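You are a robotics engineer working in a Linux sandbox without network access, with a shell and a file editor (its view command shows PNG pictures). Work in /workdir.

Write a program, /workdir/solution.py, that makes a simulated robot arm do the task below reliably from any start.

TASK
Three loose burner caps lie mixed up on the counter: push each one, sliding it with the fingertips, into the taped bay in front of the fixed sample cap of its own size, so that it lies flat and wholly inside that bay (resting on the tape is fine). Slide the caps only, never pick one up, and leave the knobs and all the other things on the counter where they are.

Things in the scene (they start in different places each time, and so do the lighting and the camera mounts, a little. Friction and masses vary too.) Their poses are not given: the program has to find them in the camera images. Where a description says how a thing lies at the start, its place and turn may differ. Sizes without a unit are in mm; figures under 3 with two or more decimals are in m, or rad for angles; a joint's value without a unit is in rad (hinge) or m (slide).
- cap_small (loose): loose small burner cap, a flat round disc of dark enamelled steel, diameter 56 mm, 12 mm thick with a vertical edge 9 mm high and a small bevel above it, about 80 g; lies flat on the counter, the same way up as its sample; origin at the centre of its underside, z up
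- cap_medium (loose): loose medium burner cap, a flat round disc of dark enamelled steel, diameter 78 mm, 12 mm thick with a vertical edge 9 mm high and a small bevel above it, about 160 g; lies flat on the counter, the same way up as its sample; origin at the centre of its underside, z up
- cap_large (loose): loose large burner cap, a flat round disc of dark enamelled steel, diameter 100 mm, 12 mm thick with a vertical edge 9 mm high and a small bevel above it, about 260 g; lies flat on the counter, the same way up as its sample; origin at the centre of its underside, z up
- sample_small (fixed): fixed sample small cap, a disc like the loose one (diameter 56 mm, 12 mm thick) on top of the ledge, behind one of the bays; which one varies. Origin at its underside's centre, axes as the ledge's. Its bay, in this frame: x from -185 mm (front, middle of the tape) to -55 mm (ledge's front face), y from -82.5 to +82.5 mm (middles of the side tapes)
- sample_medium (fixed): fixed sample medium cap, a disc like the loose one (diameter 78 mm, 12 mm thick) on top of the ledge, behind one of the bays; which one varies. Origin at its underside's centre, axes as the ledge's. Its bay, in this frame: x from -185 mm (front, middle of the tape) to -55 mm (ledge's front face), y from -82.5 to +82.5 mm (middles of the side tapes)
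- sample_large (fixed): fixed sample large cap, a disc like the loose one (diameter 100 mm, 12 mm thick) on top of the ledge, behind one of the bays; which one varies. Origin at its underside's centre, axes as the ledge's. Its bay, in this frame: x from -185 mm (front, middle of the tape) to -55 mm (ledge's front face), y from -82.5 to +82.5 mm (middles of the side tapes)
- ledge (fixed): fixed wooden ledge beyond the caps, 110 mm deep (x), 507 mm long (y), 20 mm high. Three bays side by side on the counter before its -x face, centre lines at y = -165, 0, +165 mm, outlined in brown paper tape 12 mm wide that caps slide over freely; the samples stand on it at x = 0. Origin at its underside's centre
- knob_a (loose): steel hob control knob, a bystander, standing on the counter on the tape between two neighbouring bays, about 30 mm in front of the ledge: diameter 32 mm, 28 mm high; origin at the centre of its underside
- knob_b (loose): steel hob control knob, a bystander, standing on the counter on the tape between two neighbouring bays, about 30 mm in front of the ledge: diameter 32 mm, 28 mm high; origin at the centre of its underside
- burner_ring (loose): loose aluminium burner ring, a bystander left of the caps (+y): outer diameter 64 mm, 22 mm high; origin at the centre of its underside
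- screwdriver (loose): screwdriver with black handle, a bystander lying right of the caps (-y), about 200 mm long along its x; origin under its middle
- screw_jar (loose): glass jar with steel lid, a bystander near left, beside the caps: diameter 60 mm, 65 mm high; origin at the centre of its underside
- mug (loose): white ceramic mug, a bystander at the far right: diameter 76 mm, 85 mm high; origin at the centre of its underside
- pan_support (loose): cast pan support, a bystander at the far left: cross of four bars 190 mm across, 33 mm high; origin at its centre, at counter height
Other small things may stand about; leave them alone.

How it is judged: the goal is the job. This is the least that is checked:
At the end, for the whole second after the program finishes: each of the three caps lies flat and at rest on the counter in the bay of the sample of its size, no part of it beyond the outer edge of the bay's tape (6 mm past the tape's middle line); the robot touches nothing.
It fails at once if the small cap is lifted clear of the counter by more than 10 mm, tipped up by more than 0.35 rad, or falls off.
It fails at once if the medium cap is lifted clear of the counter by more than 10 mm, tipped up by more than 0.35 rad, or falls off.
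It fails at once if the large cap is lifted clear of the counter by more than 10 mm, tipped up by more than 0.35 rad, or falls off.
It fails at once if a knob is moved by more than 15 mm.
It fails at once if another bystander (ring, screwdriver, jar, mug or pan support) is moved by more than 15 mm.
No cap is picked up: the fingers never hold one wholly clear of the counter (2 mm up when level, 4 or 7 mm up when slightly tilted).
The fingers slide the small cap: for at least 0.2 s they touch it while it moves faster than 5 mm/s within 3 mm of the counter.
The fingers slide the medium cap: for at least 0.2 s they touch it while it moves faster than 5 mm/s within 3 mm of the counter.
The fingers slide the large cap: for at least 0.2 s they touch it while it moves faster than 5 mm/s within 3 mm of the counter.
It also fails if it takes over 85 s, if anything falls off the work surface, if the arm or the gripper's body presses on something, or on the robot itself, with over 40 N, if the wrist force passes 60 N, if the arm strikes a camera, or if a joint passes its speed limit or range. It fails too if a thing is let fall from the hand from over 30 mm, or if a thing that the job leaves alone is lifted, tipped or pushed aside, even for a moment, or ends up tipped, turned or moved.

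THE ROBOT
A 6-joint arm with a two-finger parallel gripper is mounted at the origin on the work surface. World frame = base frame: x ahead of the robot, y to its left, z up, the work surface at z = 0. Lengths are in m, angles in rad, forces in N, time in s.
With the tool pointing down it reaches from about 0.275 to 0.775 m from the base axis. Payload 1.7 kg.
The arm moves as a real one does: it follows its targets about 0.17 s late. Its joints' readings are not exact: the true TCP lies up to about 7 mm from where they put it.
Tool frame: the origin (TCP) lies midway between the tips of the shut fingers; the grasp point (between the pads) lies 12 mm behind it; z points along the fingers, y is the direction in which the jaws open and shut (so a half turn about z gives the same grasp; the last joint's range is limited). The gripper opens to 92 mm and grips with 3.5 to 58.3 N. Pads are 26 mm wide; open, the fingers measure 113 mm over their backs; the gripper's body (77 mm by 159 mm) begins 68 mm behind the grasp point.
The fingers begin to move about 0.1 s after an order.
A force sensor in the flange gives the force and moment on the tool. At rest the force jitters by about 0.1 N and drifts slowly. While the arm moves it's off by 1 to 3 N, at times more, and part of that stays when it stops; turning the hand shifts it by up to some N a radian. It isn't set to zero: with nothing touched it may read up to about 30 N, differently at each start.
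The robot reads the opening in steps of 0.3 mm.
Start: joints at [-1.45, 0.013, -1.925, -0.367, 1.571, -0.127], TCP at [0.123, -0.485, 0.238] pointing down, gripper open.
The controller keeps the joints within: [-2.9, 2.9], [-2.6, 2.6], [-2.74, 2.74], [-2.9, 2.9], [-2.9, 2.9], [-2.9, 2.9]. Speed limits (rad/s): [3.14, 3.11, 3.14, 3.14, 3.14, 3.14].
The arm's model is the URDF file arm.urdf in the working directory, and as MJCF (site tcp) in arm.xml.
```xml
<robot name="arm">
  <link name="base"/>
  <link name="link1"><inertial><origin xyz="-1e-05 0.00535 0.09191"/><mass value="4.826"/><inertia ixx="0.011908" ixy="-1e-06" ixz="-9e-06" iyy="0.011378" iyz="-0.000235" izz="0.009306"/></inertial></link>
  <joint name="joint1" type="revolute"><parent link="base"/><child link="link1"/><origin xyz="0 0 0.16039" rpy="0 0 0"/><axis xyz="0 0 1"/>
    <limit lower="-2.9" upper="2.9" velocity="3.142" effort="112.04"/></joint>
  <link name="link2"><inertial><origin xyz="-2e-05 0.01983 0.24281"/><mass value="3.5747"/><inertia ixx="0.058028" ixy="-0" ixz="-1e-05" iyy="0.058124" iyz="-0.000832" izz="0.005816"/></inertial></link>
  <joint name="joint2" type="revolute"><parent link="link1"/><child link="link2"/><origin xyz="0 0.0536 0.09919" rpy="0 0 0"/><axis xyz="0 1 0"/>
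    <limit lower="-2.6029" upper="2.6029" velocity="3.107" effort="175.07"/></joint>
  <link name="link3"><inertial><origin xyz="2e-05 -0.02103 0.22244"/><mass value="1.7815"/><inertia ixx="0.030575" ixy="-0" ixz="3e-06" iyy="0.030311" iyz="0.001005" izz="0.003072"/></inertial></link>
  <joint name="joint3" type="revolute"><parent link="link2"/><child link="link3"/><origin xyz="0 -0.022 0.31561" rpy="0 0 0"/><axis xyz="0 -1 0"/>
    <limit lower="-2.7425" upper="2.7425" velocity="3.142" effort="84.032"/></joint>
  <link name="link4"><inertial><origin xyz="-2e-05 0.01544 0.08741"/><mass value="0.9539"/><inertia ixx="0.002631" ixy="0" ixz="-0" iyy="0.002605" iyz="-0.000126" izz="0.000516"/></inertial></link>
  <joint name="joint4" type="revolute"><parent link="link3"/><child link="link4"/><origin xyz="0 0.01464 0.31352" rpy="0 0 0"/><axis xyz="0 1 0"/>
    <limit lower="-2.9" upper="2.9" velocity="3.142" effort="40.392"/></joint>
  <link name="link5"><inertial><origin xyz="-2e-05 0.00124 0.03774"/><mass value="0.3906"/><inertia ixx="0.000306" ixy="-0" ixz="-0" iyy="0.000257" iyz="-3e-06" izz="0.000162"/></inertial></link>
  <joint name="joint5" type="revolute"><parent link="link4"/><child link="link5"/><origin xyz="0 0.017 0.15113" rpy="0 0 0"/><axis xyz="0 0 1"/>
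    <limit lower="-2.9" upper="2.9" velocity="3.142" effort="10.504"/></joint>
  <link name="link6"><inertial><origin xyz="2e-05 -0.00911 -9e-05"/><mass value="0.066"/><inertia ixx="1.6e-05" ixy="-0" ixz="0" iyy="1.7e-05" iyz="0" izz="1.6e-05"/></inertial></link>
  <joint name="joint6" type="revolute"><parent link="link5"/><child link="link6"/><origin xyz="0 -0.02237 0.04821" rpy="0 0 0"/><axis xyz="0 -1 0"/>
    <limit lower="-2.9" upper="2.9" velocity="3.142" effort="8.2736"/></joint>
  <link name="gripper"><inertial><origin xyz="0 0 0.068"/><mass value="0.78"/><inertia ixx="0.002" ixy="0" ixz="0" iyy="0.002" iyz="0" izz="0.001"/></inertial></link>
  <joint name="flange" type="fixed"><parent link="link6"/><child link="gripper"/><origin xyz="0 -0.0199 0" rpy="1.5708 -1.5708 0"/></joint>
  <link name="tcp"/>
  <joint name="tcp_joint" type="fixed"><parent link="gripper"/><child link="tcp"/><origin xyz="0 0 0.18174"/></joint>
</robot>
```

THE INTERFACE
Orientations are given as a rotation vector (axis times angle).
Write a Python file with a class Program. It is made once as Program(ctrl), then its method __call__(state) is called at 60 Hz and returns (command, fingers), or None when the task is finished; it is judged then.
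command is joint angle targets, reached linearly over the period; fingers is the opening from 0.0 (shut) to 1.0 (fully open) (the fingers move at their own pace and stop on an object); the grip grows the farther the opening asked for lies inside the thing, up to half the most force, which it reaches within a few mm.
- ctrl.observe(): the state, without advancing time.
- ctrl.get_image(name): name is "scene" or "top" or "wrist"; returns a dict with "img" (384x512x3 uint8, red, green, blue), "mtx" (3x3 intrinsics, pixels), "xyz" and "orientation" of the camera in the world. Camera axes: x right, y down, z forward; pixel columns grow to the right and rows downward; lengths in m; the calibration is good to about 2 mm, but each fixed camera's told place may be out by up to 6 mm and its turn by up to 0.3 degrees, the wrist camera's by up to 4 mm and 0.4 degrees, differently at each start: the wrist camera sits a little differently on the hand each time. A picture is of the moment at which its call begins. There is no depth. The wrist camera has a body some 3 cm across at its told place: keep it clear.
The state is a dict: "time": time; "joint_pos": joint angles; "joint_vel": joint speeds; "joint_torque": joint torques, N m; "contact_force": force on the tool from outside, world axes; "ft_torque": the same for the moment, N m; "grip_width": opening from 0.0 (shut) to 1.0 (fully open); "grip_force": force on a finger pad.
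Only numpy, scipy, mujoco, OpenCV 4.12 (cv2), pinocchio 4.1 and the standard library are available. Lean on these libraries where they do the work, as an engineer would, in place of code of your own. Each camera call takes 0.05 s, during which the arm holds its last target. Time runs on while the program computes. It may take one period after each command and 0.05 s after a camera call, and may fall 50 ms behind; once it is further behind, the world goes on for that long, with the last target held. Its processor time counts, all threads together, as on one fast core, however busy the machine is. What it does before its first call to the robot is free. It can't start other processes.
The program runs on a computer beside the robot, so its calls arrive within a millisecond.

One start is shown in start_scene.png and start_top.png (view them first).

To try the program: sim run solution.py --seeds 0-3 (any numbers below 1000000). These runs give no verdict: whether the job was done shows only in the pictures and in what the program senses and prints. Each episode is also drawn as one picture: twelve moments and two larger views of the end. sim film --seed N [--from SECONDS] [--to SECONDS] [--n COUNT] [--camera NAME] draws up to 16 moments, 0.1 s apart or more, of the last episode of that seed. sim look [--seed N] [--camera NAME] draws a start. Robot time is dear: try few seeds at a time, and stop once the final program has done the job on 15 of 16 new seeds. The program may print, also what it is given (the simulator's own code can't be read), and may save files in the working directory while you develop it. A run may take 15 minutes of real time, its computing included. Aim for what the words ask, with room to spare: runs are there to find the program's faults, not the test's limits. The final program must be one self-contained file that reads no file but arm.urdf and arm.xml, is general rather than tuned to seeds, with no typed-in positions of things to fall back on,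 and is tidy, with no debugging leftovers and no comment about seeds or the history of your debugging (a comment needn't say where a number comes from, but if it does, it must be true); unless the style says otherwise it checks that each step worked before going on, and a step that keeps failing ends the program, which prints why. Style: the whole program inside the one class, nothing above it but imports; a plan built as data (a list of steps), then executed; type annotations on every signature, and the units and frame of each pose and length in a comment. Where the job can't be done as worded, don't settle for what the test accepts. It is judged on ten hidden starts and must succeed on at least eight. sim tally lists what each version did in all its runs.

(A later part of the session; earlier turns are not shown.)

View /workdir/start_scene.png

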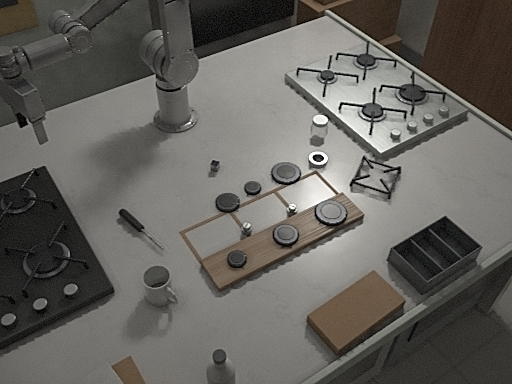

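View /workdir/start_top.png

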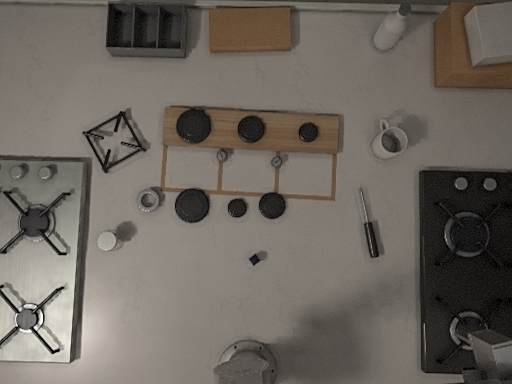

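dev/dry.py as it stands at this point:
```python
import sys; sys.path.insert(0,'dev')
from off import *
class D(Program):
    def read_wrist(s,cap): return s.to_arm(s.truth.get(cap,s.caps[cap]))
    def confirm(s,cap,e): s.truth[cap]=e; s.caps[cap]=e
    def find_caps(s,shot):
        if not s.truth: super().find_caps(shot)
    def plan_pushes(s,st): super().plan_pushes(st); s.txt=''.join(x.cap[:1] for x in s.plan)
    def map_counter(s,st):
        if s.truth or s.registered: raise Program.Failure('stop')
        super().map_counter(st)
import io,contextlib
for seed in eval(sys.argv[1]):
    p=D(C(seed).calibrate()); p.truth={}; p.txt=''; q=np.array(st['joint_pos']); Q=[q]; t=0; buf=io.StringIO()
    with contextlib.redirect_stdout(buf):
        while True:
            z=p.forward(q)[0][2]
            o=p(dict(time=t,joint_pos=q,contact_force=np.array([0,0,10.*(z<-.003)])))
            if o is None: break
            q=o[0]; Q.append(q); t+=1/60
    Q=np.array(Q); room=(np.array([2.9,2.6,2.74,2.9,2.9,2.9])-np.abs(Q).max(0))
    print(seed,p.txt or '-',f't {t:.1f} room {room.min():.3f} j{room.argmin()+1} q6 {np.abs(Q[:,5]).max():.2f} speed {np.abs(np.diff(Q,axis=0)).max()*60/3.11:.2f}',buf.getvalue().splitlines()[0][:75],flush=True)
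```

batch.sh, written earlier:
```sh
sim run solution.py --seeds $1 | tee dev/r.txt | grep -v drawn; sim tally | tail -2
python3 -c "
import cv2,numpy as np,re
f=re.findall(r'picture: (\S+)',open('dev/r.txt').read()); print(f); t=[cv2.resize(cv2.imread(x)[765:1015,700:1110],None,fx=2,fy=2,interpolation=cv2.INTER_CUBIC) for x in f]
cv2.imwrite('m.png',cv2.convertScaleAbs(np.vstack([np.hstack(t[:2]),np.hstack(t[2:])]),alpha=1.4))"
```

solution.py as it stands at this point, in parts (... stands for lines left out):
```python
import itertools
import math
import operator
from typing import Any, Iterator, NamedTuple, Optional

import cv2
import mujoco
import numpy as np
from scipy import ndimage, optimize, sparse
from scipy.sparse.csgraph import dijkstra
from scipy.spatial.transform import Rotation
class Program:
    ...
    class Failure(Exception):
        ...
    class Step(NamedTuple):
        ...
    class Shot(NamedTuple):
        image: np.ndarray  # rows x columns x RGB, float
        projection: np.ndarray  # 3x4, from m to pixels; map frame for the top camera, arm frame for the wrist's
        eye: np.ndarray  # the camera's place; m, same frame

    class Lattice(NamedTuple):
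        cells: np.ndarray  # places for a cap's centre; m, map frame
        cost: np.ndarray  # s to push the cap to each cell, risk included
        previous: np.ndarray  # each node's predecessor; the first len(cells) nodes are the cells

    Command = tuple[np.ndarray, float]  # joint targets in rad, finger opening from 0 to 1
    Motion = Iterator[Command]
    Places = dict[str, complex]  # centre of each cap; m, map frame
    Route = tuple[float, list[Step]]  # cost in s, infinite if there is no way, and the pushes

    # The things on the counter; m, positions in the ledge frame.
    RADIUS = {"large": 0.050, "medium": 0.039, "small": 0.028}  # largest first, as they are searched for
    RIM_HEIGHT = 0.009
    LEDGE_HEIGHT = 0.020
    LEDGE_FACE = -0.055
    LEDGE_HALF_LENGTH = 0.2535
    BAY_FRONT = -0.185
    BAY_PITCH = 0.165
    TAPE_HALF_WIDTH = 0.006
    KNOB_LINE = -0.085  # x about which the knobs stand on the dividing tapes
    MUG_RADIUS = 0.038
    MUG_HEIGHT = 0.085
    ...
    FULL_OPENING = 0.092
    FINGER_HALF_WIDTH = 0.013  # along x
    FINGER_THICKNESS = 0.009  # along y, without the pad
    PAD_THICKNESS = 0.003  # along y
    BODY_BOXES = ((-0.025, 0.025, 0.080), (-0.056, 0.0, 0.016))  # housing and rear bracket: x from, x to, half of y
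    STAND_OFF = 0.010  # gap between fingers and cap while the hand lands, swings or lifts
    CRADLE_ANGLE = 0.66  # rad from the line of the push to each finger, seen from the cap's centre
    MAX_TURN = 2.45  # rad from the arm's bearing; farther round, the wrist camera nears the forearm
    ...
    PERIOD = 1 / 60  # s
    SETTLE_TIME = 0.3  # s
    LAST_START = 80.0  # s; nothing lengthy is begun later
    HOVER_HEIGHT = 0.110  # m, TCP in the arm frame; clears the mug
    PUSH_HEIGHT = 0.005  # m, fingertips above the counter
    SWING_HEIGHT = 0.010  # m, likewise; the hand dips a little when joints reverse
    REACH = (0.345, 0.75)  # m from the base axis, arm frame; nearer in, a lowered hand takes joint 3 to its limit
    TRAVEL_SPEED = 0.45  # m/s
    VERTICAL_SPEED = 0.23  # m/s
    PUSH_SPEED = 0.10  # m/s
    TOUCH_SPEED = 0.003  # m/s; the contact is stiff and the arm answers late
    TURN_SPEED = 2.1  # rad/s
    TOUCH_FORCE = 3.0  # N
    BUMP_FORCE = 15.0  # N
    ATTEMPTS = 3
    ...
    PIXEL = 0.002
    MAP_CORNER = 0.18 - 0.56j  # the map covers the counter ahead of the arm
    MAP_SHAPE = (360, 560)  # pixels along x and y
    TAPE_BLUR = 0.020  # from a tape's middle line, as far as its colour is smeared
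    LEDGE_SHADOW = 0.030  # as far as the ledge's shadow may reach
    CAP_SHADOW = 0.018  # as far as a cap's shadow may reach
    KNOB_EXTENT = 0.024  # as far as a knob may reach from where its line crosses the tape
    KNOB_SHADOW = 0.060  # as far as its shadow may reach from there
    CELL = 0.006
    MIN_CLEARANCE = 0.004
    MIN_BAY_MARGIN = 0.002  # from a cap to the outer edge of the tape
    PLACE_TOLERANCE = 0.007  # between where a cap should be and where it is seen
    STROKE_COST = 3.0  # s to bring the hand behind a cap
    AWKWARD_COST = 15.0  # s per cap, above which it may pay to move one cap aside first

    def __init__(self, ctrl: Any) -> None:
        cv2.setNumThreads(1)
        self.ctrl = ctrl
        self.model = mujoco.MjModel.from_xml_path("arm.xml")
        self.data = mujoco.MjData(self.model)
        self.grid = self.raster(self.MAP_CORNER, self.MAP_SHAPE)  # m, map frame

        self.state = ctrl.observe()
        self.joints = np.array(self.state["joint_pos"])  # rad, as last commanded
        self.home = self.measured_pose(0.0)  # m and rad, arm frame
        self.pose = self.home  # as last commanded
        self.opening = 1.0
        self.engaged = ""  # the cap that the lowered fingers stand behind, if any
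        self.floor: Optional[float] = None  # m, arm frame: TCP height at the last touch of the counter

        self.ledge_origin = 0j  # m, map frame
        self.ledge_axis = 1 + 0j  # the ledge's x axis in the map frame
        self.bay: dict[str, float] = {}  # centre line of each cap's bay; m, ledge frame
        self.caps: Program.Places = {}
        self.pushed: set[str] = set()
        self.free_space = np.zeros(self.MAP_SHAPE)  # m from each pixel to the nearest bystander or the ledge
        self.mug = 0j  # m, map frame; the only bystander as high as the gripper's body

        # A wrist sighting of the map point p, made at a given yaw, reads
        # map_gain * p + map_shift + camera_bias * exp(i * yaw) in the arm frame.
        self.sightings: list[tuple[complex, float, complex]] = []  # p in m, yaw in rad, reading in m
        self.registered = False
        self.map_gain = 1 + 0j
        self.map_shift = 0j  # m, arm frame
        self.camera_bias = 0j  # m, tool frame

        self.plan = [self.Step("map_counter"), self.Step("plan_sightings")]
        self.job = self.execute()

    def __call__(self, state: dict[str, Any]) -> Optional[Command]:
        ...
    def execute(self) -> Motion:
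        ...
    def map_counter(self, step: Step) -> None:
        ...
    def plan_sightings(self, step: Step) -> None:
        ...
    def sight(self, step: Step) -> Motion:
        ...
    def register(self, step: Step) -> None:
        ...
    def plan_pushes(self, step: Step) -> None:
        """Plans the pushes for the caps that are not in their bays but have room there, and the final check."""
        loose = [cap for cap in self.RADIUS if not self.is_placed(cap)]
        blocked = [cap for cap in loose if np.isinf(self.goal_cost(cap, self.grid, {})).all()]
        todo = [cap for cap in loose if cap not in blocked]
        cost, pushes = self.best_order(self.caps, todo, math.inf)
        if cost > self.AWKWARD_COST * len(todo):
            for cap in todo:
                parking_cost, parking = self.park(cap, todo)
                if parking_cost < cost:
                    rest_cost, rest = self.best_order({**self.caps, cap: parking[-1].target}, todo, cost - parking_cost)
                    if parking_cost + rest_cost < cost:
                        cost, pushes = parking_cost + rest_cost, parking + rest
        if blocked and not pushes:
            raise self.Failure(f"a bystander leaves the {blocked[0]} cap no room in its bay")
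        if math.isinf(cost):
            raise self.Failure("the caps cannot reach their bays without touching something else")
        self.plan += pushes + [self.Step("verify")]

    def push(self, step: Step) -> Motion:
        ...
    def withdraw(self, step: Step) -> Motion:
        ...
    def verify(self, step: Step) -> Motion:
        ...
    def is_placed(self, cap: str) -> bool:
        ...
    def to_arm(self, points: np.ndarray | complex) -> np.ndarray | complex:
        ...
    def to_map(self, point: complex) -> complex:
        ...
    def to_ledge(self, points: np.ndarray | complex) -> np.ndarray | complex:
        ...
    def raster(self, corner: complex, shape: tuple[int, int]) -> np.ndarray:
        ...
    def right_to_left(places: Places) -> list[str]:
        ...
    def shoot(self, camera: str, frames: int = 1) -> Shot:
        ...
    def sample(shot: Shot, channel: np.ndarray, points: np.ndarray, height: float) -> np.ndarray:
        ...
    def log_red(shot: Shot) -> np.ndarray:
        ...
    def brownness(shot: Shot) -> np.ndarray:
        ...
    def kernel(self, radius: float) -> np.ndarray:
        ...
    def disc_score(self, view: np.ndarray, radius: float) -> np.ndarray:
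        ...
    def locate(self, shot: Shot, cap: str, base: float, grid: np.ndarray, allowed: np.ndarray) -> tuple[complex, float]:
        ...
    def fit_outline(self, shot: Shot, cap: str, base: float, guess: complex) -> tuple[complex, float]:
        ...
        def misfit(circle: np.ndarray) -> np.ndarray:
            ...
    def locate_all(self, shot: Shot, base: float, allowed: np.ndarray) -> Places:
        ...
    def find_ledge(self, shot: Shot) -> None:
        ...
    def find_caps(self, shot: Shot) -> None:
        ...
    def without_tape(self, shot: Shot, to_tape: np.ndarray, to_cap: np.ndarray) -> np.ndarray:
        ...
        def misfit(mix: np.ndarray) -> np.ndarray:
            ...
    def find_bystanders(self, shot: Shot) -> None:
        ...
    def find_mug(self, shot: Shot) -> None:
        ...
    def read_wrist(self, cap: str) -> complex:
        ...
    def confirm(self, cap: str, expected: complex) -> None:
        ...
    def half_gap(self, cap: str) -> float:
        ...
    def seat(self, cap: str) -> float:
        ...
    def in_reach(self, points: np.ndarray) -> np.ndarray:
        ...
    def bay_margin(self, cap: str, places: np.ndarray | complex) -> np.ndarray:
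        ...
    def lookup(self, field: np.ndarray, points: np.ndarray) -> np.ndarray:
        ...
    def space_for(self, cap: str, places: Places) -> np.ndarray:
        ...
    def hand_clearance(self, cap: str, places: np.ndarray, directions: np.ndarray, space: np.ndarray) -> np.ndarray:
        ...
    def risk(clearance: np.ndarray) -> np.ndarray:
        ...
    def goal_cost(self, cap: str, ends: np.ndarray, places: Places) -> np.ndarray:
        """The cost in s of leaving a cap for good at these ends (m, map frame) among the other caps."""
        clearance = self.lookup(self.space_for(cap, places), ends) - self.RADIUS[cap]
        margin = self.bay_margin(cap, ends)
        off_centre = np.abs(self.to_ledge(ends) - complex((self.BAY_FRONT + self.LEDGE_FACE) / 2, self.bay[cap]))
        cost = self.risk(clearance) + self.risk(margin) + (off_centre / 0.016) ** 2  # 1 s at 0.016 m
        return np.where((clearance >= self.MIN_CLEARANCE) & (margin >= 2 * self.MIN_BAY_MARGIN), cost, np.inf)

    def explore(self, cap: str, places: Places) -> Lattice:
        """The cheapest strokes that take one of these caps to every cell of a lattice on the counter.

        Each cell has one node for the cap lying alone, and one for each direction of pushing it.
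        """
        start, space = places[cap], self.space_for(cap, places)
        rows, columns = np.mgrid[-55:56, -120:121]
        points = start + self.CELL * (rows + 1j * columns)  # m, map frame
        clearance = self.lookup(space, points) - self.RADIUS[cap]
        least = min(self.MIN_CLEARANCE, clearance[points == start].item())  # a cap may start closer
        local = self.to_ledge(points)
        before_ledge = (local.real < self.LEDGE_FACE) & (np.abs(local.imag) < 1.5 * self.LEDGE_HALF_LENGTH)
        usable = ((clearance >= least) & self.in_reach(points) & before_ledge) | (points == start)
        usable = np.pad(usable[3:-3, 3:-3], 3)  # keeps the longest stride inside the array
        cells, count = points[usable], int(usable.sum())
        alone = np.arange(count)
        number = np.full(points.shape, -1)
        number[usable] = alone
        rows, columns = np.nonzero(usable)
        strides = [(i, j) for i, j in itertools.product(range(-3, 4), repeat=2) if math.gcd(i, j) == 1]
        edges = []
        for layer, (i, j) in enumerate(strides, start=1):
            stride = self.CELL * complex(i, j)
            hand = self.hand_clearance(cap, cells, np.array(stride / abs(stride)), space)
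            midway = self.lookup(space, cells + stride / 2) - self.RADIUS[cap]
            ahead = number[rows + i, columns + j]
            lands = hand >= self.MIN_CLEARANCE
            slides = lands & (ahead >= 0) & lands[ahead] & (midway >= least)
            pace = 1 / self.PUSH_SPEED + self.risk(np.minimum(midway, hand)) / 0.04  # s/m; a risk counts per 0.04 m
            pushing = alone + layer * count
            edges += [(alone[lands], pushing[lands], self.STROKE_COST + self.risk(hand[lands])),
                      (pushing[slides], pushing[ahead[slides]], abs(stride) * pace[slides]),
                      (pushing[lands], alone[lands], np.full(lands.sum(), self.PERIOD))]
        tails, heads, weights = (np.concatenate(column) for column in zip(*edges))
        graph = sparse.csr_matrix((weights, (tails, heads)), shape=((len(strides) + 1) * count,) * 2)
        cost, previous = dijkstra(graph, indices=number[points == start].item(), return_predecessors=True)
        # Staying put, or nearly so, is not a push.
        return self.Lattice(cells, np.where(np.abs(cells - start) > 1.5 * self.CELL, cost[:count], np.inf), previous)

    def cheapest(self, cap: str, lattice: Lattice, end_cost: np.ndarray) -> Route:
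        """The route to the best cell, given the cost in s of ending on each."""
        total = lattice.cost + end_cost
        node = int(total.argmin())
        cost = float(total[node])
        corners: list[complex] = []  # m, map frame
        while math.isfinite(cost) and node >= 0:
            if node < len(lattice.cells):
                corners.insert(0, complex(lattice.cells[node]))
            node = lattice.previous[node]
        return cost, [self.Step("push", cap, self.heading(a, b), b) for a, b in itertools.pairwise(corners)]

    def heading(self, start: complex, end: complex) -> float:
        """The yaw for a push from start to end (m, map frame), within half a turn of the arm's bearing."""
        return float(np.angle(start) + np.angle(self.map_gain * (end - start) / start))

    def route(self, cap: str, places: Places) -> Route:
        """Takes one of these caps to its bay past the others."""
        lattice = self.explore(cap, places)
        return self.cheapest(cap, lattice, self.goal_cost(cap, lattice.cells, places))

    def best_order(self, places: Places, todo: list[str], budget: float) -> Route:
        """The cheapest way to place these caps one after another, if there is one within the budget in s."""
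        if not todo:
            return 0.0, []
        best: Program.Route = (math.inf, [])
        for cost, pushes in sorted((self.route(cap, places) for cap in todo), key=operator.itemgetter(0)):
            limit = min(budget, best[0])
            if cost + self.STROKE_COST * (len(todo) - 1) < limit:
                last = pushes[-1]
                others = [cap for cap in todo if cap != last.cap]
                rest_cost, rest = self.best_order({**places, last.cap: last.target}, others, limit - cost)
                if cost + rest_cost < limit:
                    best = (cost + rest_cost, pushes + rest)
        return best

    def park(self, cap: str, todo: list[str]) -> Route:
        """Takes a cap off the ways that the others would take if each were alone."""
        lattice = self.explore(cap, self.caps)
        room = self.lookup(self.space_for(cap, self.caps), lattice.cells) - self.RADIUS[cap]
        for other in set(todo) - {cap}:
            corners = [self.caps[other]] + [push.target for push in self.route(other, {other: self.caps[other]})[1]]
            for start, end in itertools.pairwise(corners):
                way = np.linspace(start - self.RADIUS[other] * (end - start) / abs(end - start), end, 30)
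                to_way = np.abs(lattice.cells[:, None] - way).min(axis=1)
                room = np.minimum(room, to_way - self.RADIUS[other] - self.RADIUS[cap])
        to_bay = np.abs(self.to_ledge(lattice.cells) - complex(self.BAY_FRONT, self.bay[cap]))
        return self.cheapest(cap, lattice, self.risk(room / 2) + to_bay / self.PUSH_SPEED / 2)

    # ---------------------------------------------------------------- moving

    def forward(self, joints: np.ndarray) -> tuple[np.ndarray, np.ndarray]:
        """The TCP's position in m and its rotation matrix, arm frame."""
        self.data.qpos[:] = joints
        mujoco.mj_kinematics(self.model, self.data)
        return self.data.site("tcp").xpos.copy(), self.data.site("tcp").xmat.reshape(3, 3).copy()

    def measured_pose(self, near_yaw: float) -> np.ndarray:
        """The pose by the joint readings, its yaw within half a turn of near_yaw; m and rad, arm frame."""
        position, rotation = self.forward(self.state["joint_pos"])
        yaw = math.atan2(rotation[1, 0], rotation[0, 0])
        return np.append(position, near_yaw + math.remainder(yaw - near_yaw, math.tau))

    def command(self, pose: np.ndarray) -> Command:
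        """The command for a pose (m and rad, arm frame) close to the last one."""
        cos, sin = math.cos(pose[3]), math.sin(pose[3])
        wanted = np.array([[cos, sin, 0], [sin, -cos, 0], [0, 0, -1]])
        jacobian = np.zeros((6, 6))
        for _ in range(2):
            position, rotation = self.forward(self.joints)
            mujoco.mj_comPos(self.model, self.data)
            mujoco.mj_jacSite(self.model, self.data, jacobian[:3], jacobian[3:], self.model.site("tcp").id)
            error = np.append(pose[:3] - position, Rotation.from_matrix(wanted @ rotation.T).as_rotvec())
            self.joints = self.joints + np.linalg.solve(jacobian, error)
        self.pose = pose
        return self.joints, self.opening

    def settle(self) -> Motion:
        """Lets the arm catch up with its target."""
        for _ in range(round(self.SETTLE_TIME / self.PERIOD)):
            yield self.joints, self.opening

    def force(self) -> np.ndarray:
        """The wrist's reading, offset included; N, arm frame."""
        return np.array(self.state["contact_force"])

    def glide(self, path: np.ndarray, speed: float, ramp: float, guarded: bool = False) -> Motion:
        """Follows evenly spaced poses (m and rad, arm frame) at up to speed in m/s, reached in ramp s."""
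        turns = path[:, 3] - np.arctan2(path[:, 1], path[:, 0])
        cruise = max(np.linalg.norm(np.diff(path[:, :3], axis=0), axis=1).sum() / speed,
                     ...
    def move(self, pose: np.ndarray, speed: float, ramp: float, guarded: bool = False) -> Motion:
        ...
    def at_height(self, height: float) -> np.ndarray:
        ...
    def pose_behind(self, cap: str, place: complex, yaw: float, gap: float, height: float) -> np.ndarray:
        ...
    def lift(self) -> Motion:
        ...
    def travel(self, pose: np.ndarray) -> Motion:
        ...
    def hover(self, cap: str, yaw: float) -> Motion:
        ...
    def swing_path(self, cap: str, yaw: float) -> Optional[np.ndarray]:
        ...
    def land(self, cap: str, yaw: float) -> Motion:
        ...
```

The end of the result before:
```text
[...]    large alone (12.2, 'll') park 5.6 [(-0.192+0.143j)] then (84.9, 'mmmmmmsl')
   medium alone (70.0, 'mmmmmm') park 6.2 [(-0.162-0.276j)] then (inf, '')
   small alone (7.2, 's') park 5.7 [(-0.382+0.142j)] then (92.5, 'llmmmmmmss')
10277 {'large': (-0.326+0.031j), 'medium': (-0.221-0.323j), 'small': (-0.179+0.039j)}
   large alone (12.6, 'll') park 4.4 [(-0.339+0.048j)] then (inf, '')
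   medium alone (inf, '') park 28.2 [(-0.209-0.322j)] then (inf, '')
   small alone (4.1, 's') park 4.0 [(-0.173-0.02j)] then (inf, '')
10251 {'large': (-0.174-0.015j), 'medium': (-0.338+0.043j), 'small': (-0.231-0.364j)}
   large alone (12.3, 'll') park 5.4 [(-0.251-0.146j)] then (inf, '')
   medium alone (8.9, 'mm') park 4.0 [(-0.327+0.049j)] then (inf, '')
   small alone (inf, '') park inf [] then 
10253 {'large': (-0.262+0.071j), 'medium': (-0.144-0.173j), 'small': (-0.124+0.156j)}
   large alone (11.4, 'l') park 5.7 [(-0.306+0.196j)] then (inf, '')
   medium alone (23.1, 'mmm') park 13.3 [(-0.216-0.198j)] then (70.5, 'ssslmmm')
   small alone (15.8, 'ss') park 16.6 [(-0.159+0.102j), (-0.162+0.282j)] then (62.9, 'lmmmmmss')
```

```bash
cd /workdir; python3 - <<'E'
s=open('solution.py').read()
def rep(a,b):
    global s
    assert s.count(a)==1,a
    s=s.replace(a,b)
def between(a,b,new):
    global s
    i=s.index(a); j=s.index(b,i); s=s[:i]+new+s[j:]
rep('''        cost: np.ndarray  # s to push the cap to each cell, risk included
        previous: np.ndarray  # each node's predecessor; the first len(cells) nodes are the cells
''','''        graph: sparse.csr_matrix  # costs in s, risk included; the first len(cells) nodes are the cells
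        start: int  # the cell on which the cap lies
''')
rep("    AWKWARD_COST = 15.0  # s per cap, above which it may pay to move one cap aside first\n",
    "    HINDRANCE_COST = 15.0  # s lost to caps in each other's way, above which parking one of them may pay\n")
rep('''the only bystander as high as the gripper's body
''','''the only bystander as high as the gripper's body
        self.lone_routes: dict[tuple[str, complex], Program.Route] = {}  # by cap and place; m, map frame
''')
between('''        """Plans the pushes for the caps that are not in their bays''','''        if blocked and not pushes:''','''        """Plans the pushes for the caps that are not in their bays but can get there, and the final check."""
        self.lone_routes = {}
        loose = [cap for cap in self.RADIUS if not self.is_placed(cap)]
        blocked = [cap for cap in loose if math.isinf(self.lone_route(cap, self.caps[cap])[0])]
        cost, pushes = self.arrange(self.caps, [cap for cap in loose if cap not in blocked])
''')
rep('''f"a bystander leaves the {blocked[0]} cap no room in its bay"''','''f"the {blocked[0]} cap cannot be pushed into its bay without touching a bystander"''')
rep('''"the caps cannot reach their bays without touching something else"''','''"no order is found in which the caps get past one another"''')
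rep('''    def explore(self, cap: str, places: Places) -> Lattice:
        """The cheapest strokes that take one of these caps to every cell of a lattice on the counter.
''','''    def lattice(self, cap: str, places: Places) -> Lattice:
        """The strokes open to one of these caps, as a graph over cells on the counter.
''')
between("        cost, previous = dijkstra(graph","        node = int(total.argmin())",'''        return self.Lattice(cells, graph, number[points == start].item())

    def cheapest(self, cap: str, lattice: Lattice, end_cost: np.ndarray) -> Route:
        """The route to the best cell, given the cost in s of ending on each."""
        way_cost, previous = dijkstra(lattice.graph, indices=lattice.start, return_predecessors=True)
        moved = np.abs(lattice.cells - lattice.cells[lattice.start]) > 1.5 * self.CELL  # less is not a push
        total = np.where(moved, way_cost[:len(lattice.cells)] + end_cost, np.inf)
''')
rep("node = lattice.previous[node]","node = previous[node]")
between("    def route(self","    # ---------------------------------------------------------------- moving",'''    def route(self, cap: str, places: Places) -> Route:
        """Takes one of these caps to its bay past the others."""
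        lattice = self.lattice(cap, places)
        return self.cheapest(cap, lattice, self.goal_cost(cap, lattice.cells, places))

    def lone_route(self, cap: str, place: complex) -> Route:
        """Takes a cap from a place (m, map frame) to its bay as if the other caps were not there."""
        if (cap, place) not in self.lone_routes:
            self.lone_routes[cap, place] = self.route(cap, {cap: place})
        return self.lone_routes[cap, place]

    def least_cost(self, places: Places, todo: list[str]) -> float:
        """A lower bound in s on placing these caps."""
        return sum(self.lone_route(cap, places[cap])[0] for cap in todo)

    def park(self, cap: str, places: Places, todo: list[str]) -> Route:
        """Takes a cap off the lone routes of the others, to a spot from which it can go on to its bay."""
        alone = self.lattice(cap, {cap: places[cap]})
        goal_cost = self.goal_cost(cap, alone.cells, {})
        good_ends = np.flatnonzero(goal_cost < goal_cost.min() + self.STROKE_COST)
        onward = dijkstra(alone.graph.T, indices=good_ends, min_only=True)  # s from each node to the bay
        lattice = self.lattice(cap, places)
        room = self.lookup(self.space_for(cap, places), lattice.cells) - self.RADIUS[cap]
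        for other in set(todo) - {cap}:
            corners = [places[other]] + [push.target for push in self.lone_route(other, places[other])[1]]
            for start, end in itertools.pairwise(corners):
                way = np.linspace(start - self.RADIUS[other] * (end - start) / abs(end - start), end, 30)
                to_way = np.abs(lattice.cells[:, None] - way).min(axis=1)
                room = np.minimum(room, to_way - self.RADIUS[other] - self.RADIUS[cap])
        return self.cheapest(cap, lattice, self.risk(room / 2) + onward[np.searchsorted(alone.cells, lattice.cells)])

    def best_order(self, places: Places, todo: list[str], budget: float) -> Route:
        """The cheapest way to place these caps one after another, if there is one within the budget in s."""
        if not todo:
            return 0.0, []
        best: Program.Route = (math.inf, [])
        for cap in todo:
            limit = min(budget, best[0])
            if self.least_cost(places, todo) < limit:
                cost, pushes = self.route(cap, places)
                if cost < limit:
                    others = [other for other in todo if other != cap]
                    rest_cost, rest = self.best_order({**places, cap: pushes[-1].target}, others, limit - cost)
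                    if cost + rest_cost < limit:
                        best = (cost + rest_cost, pushes + rest)
        return best

    def arrange(self, places: Places, todo: list[str]) -> Route:
        """The cheapest way found to place these caps, parking one on the way if they hinder each other."""
        best = self.best_order(places, todo, math.inf)
        for cap in todo:
            if best[0] > self.least_cost(places, todo) + self.HINDRANCE_COST:
                cost, pushes = self.park(cap, places, todo)
                if cost < best[0]:
                    rest_cost, rest = self.best_order({**places, cap: pushes[-1].target}, todo, best[0] - cost)
                    if cost + rest_cost < best[0]:
                        best = (cost + rest_cost, pushes + rest)
        # As a last resort one cap is placed first, to make room for parking another.
        for cap in todo:
            if math.isinf(best[0]):
                cost, pushes = self.route(cap, places)
                if pushes:
                    others = [other for other in todo if other != cap]
                    rest_cost, rest = self.arrange({**places, cap: pushes[-1].target}, others)
                    if math.isfinite(rest_cost):
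                        best = (cost + rest_cost, pushes + rest)
        return best

''')
rep("import operator\n","")
open('solution.py','w').write(s)
E
awk 'length>120' solution.py; export OMP_NUM_THREADS=1
python3 dev/off.py '[7010,7014,5008,10241,10253,10277,10300,2]'
S="(list(range(1,145))+list(range(10200,10320)))"
for a in 0 1 2 3; do python3 dev/off.py "$S[$a::4]" > dev/q$a.txt 2>&1 & done; wait; cat dev/q?.txt | sort -n > dev/q.txt; wc -l dev/q.txt; awk '{ if (length($6)>7 || $10<6 || $12<6 || NF>14 || $14<8) print }' dev/q.txt; awk '{print $5}' dev/q.txt | sort -n | awk '{a[NR]=$1} END{print a[int(NR/2)],a[int(NR*.9)],a[NR]}'
```

```text
7010 map 1.81 plan 3.04 lllmssl len 1.23 cap 16 hand 14 margin 20 
7014 map 1.80 plan 1.58 msll len 0.48 cap 8 hand 10 margin 15 
5008 map 2.15 plan 1.81 ssmmmll len 1.11 cap 15 hand 20 margin 21 
10241 map 2.36 plan 1.39 llmmmmmms len 1.00 cap 21 hand 4 margin 15 
10253 map 2.69 plan 4.09 mmmssslmm len 1.19 cap 15 hand 13 margin 12 
10277 map 1.84 plan 1.17 sll len 0.32 cap 18 hand 38 margin -108 
10300 map 2.86 plan 1.66 llmmmmss len 1.04 cap 13 hand 8 margin 17 
2 map 0.00 plan 5.28  len 0.00 cap 1000 hand 1000 margin 0 the large cap cannot be pushed into its bay without touching a bystander
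264 dev/q.txt
2 map 0.00 plan 5.17  len 0.00 cap 1000 hand 1000 margin 0 the large cap cannot be pushed into its bay without touching a bystander
16 map 1.68 plan 2.13 mmsll len 0.75 cap 5 hand 30 margin 23 
86 map 0.99 plan 1.75 ssssmmm len 0.96 cap 5 hand 9 margin -171 
88 map 3.09 plan 1.06 mmmmssll len 1.50 cap 19 hand 26 margin 17 
105 map 1.96 plan 0.56 mmmsss len 0.72 cap 21 hand 28 margin -297 
110 map 2.90 plan 5.03 mmlllsmm len 0.97 cap 13 hand 21 margin 18 
122 map 2.46 plan 0.55 mms len 0.46 cap 27 hand 36 margin -186 
10215 map 0.00 plan 4.11  len 0.00 cap 1000 hand 1000 margin 0 the medium cap cannot be pushed into its bay without touching a bystander
10216 map 0.77 plan 1.79 ssmmmlll len 1.37 cap 16 hand 21 margin 20 
10217 map 0.82 plan 1.14 mssll len 0.90 cap 8 hand 17 margin 4 
10222 map 0.73 plan 4.56 smmlllss len 1.43 cap 18 hand 31 margin 18 
10229 map 0.78 plan 0.63 lll len 0.26 cap 5 hand 22 margin -291 
10230 map 0.84 plan 2.53 mmssllllm len 1.12 cap 18 hand 11 margin 18 
10232 map 0.79 plan 0.77 ssm len 0.43 cap 14 hand 22 margin -341 
10241 map 0.81 plan 0.97 llmmmmmms len 1.00 cap 21 hand 4 margin 15 
10246 map 1.40 plan 1.46 lllsm len 0.56 cap 5 hand 11 margin 20 
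10251 map 0.94 plan 0.76 llmm len 0.45 cap 19 hand 29 margin -469 
10253 map 0.78 plan 3.14 mmmssslmm len 1.19 cap 15 hand 13 margin 12 
10259 map 0.85 plan 0.91 ssmmmlll len 1.20 cap 19 hand 24 margin 17 
10275 map 2.45 plan 1.25 llms len 0.79 cap 4 hand 20 margin 20 
10277 map 3.46 plan 0.83 sll len 0.32 cap 18 hand 38 margin -108 
10300 map 3.55 plan 1.54 llmmmmss len 1.04 cap 13 hand 8 margin 17 
10319 map 0.78 plan 0.44 ms len 0.23 cap 26 hand 43 margin -168 
1.50 2.33 5.88
```

```bash
cd /workdir; export OMP_NUM_THREADS=1; S="(list(range(1,145))+list(range(10200,10320)))"
for a in 0 1 2 3; do python3 dev/dry.py "$S[$a::4]" > dev/e$a.txt 2>&1 & done; wait; cat dev/e?.txt > dev/d.txt; wc -l < dev/d.txt; grep -c Done dev/d.txt; sort -k4 -n -r dev/d.txt | head -6 | cut -c1-60; echo; sort -k6 -n dev/d.txt | head -2| cut -c1-60; sort -k11 -n -r dev/d.txt | head -2| cut -c1-60; unset OMP_NUM_THREADS; sh dev/batch.sh 7010,7014,241,253
```

View /workdir/m.png

```text
264
254
10241 llmmmmmms t 69.5 room 0.330 j3 q6 2.47 speed 0.68 Done
10253 mmmssslmm t 68.8 room 0.085 j3 q6 2.50 speed 0.69 Done
10230 mmssllllm t 66.2 room 0.058 j3 q6 2.54 speed 0.67 Done
111 mmllmss t 62.8 room 0.057 j3 q6 2.52 speed 0.72 Done: ea
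88 mmmmssll t 62.6 room 0.080 j3 q6 2.44 speed 0.68 Done: ea
114 lsmmmll t 61.2 room 0.270 j3 q6 2.29 speed 0.68 Done: ea

25 mmllls t 54.5 room 0.051 j3 q6 2.42 speed 0.67 Done: each
10298 mllms t 50.9 room 0.055 j3 q6 2.56 speed 0.69 Done: ea
137 msssll t 53.3 room 0.058 j3 q6 2.52 speed 0.72 Done: eac
111 mmllmss t 62.8 room 0.057 j3 q6 2.52 speed 0.72 Done: ea
seed 7010: ran (73.33 s, 5.66 s of it while the program computed)
  peaks (forces smoothed over 0.04 s; joint_speed as a share of its limit): {'wrist_N': 11.84, 'joint_speed': 0.67}
  printed:
    Done: each cap lies in the bay of its sample.
seed 7014: ran (44.74 s, 2.61 s of it while the program computed)
  peaks (forces smoothed over 0.04 s; joint_speed as a share of its limit): {'wrist_N': 10.99, 'joint_speed': 0.65}
  printed:
    Done: each cap lies in the bay of its sample.
seed 241: ran (63.19 s, 1.69 s of it while the program computed)
  peaks (forces smoothed over 0.04 s; joint_speed as a share of its limit): {'wrist_N': 12.82, 'joint_speed': 0.66}
  printed:
    Done: each cap lies in the bay of its sample.
seed 253: ran (67.04 s, 3.94 s of it while the program computed)
  peaks (forces smoothed over 0.04 s; joint_speed as a share of its limit): {'wrist_N': 13.85, 'joint_speed': 0.67}
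  printed:
    Done: each cap lies in the bay of its sample.
4 run
version 8, solution.py: 16 runs, on seeds 7000-7015; peak wrist force 14 N, highest fall 0 mm, largest shift of a thing to be left alone 0 mm
version 9, solution.py as it stands: 4 runs, on seeds 241,253,7010,7014; peak wrist force 14 N, highest fall 0 mm, largest shift of a thing to be left alone 0 mm
['/workdir/pics/film_44_241.png', '/workdir/pics/film_44_253.png', '/workdir/pics/film_44_7010.png', '/workdir/pics/film_44_7014.png']
```

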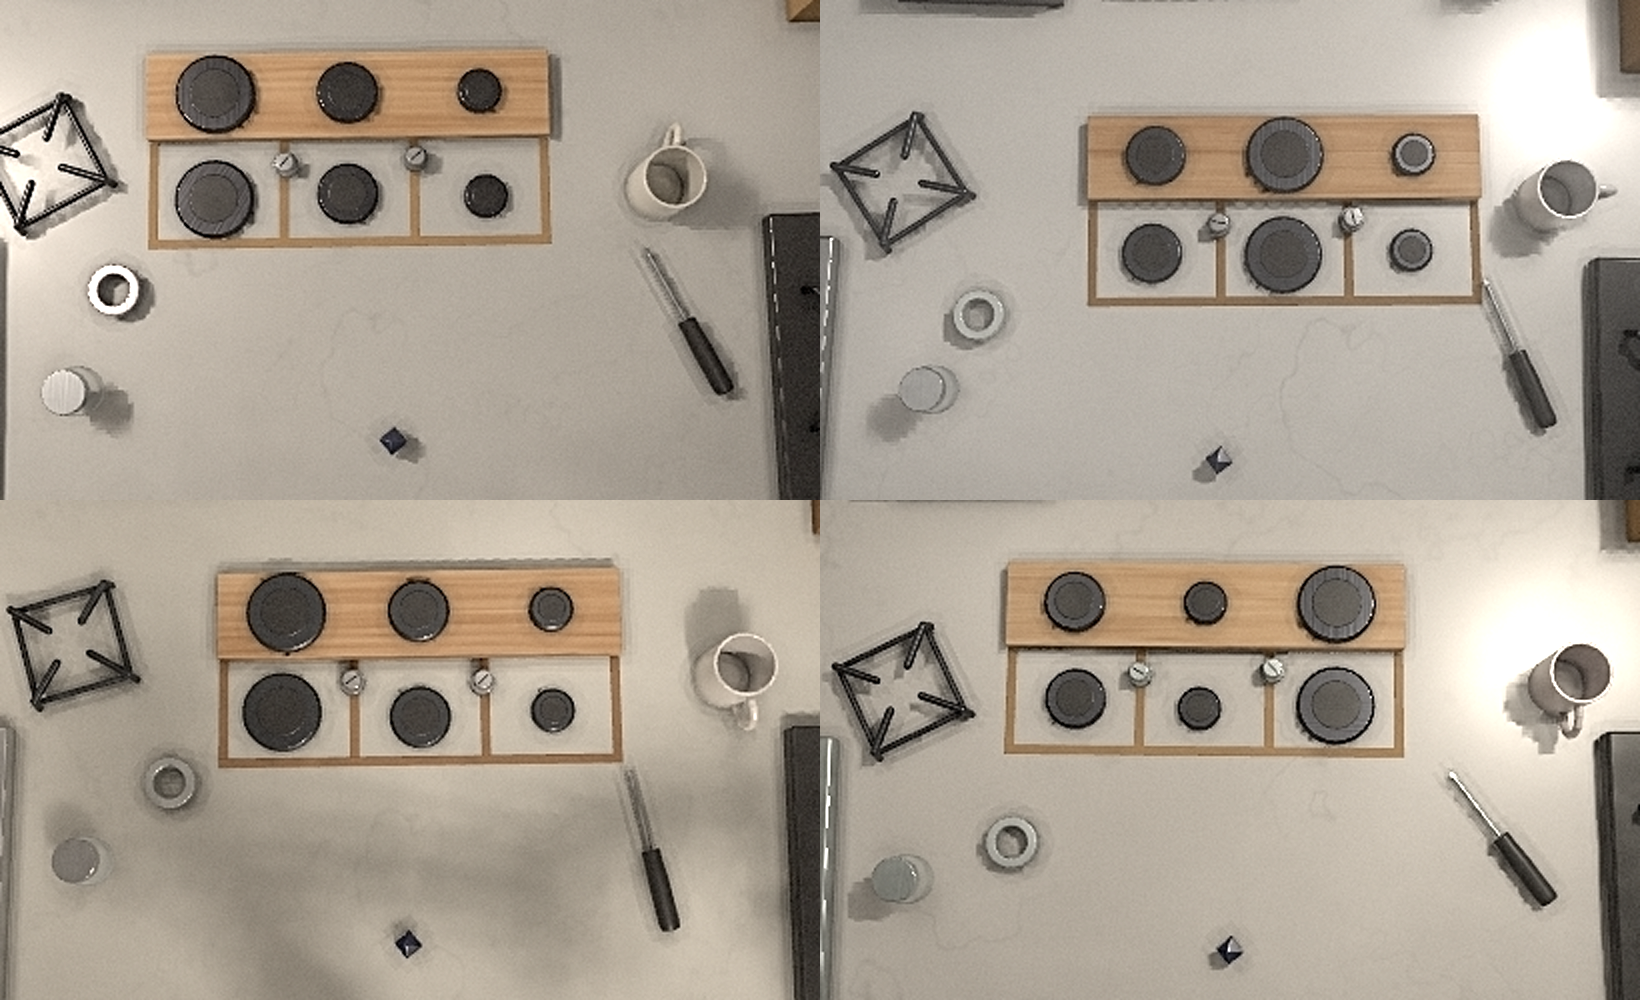

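```bash
cd /workdir; python3 - <<'E'
import ast,re
s=open('solution.py').read(); t=ast.parse(s)
for n in ast.walk(t):
    if isinstance(n,ast.FunctionDef):
        if n.returns is None or any(a.annotation is None and a.arg!='self' for a in n.args.args): print('unannotated',n.name)
        if n.name[0]!='_' and len(re.findall(r'\b'+n.name+r'\b',s))<2: print('unused',n.name)
for c in set(re.findall(r'^    ([A-Z_]+) =',s,re.M)):
    if 'self.'+c not in s: print('unused',c)
print('checked',re.findall(r'(?i).*(?:seed|debug).*',s), max(map(len,s.splitlines())))
E
md5sum solution.py; sh dev/batch.sh 9000-9003
```

View /workdir/m.png

```text
checked [] 120
4b184147fafbbbb90600b5b51f21be78  solution.py
seed 9000: ran (51.49 s, 2.01 s of it while the program computed)
  peaks (forces smoothed over 0.04 s; joint_speed as a share of its limit): {'wrist_N': 12.73, 'joint_speed': 0.67}
  printed:
    Done: each cap lies in the bay of its sample.
seed 9001: ran (63.13 s, 1.69 s of it while the program computed)
  peaks (forces smoothed over 0.04 s; joint_speed as a share of its limit): {'wrist_N': 10.3, 'joint_speed': 0.7}
  printed:
    Done: each cap lies in the bay of its sample.
seed 9002: ran (48.43 s, 2.64 s of it while the program computed)
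  peaks (forces smoothed over 0.04 s; joint_speed as a share of its limit): {'wrist_N': 12.68, 'joint_speed': 0.65}
  printed:
    Done: each cap lies in the bay of its sample.
seed 9003: ran (51.46 s, 1.89 s of it while the program computed)
  peaks (forces smoothed over 0.04 s; joint_speed as a share of its limit): {'wrist_N': 10.04, 'joint_speed': 0.66}
  printed:
    Done: each cap lies in the bay of its sample.
4 run
version 8, solution.py: 16 runs, on seeds 7000-7015; peak wrist force 14 N, highest fall 0 mm, largest shift of a thing to be left alone 0 mm
version 9, solution.py as it stands: 8 runs, on seeds 241,253,7010,7014,9000-9003; peak wrist force 14 N, highest fall 0 mm, largest shift of a thing to be left alone 0 mm
['/workdir/pics/film_48_9000.png', '/workdir/pics/film_48_9001.png', '/workdir/pics/film_48_9002.png', '/workdir/pics/film_48_9003.png']
```

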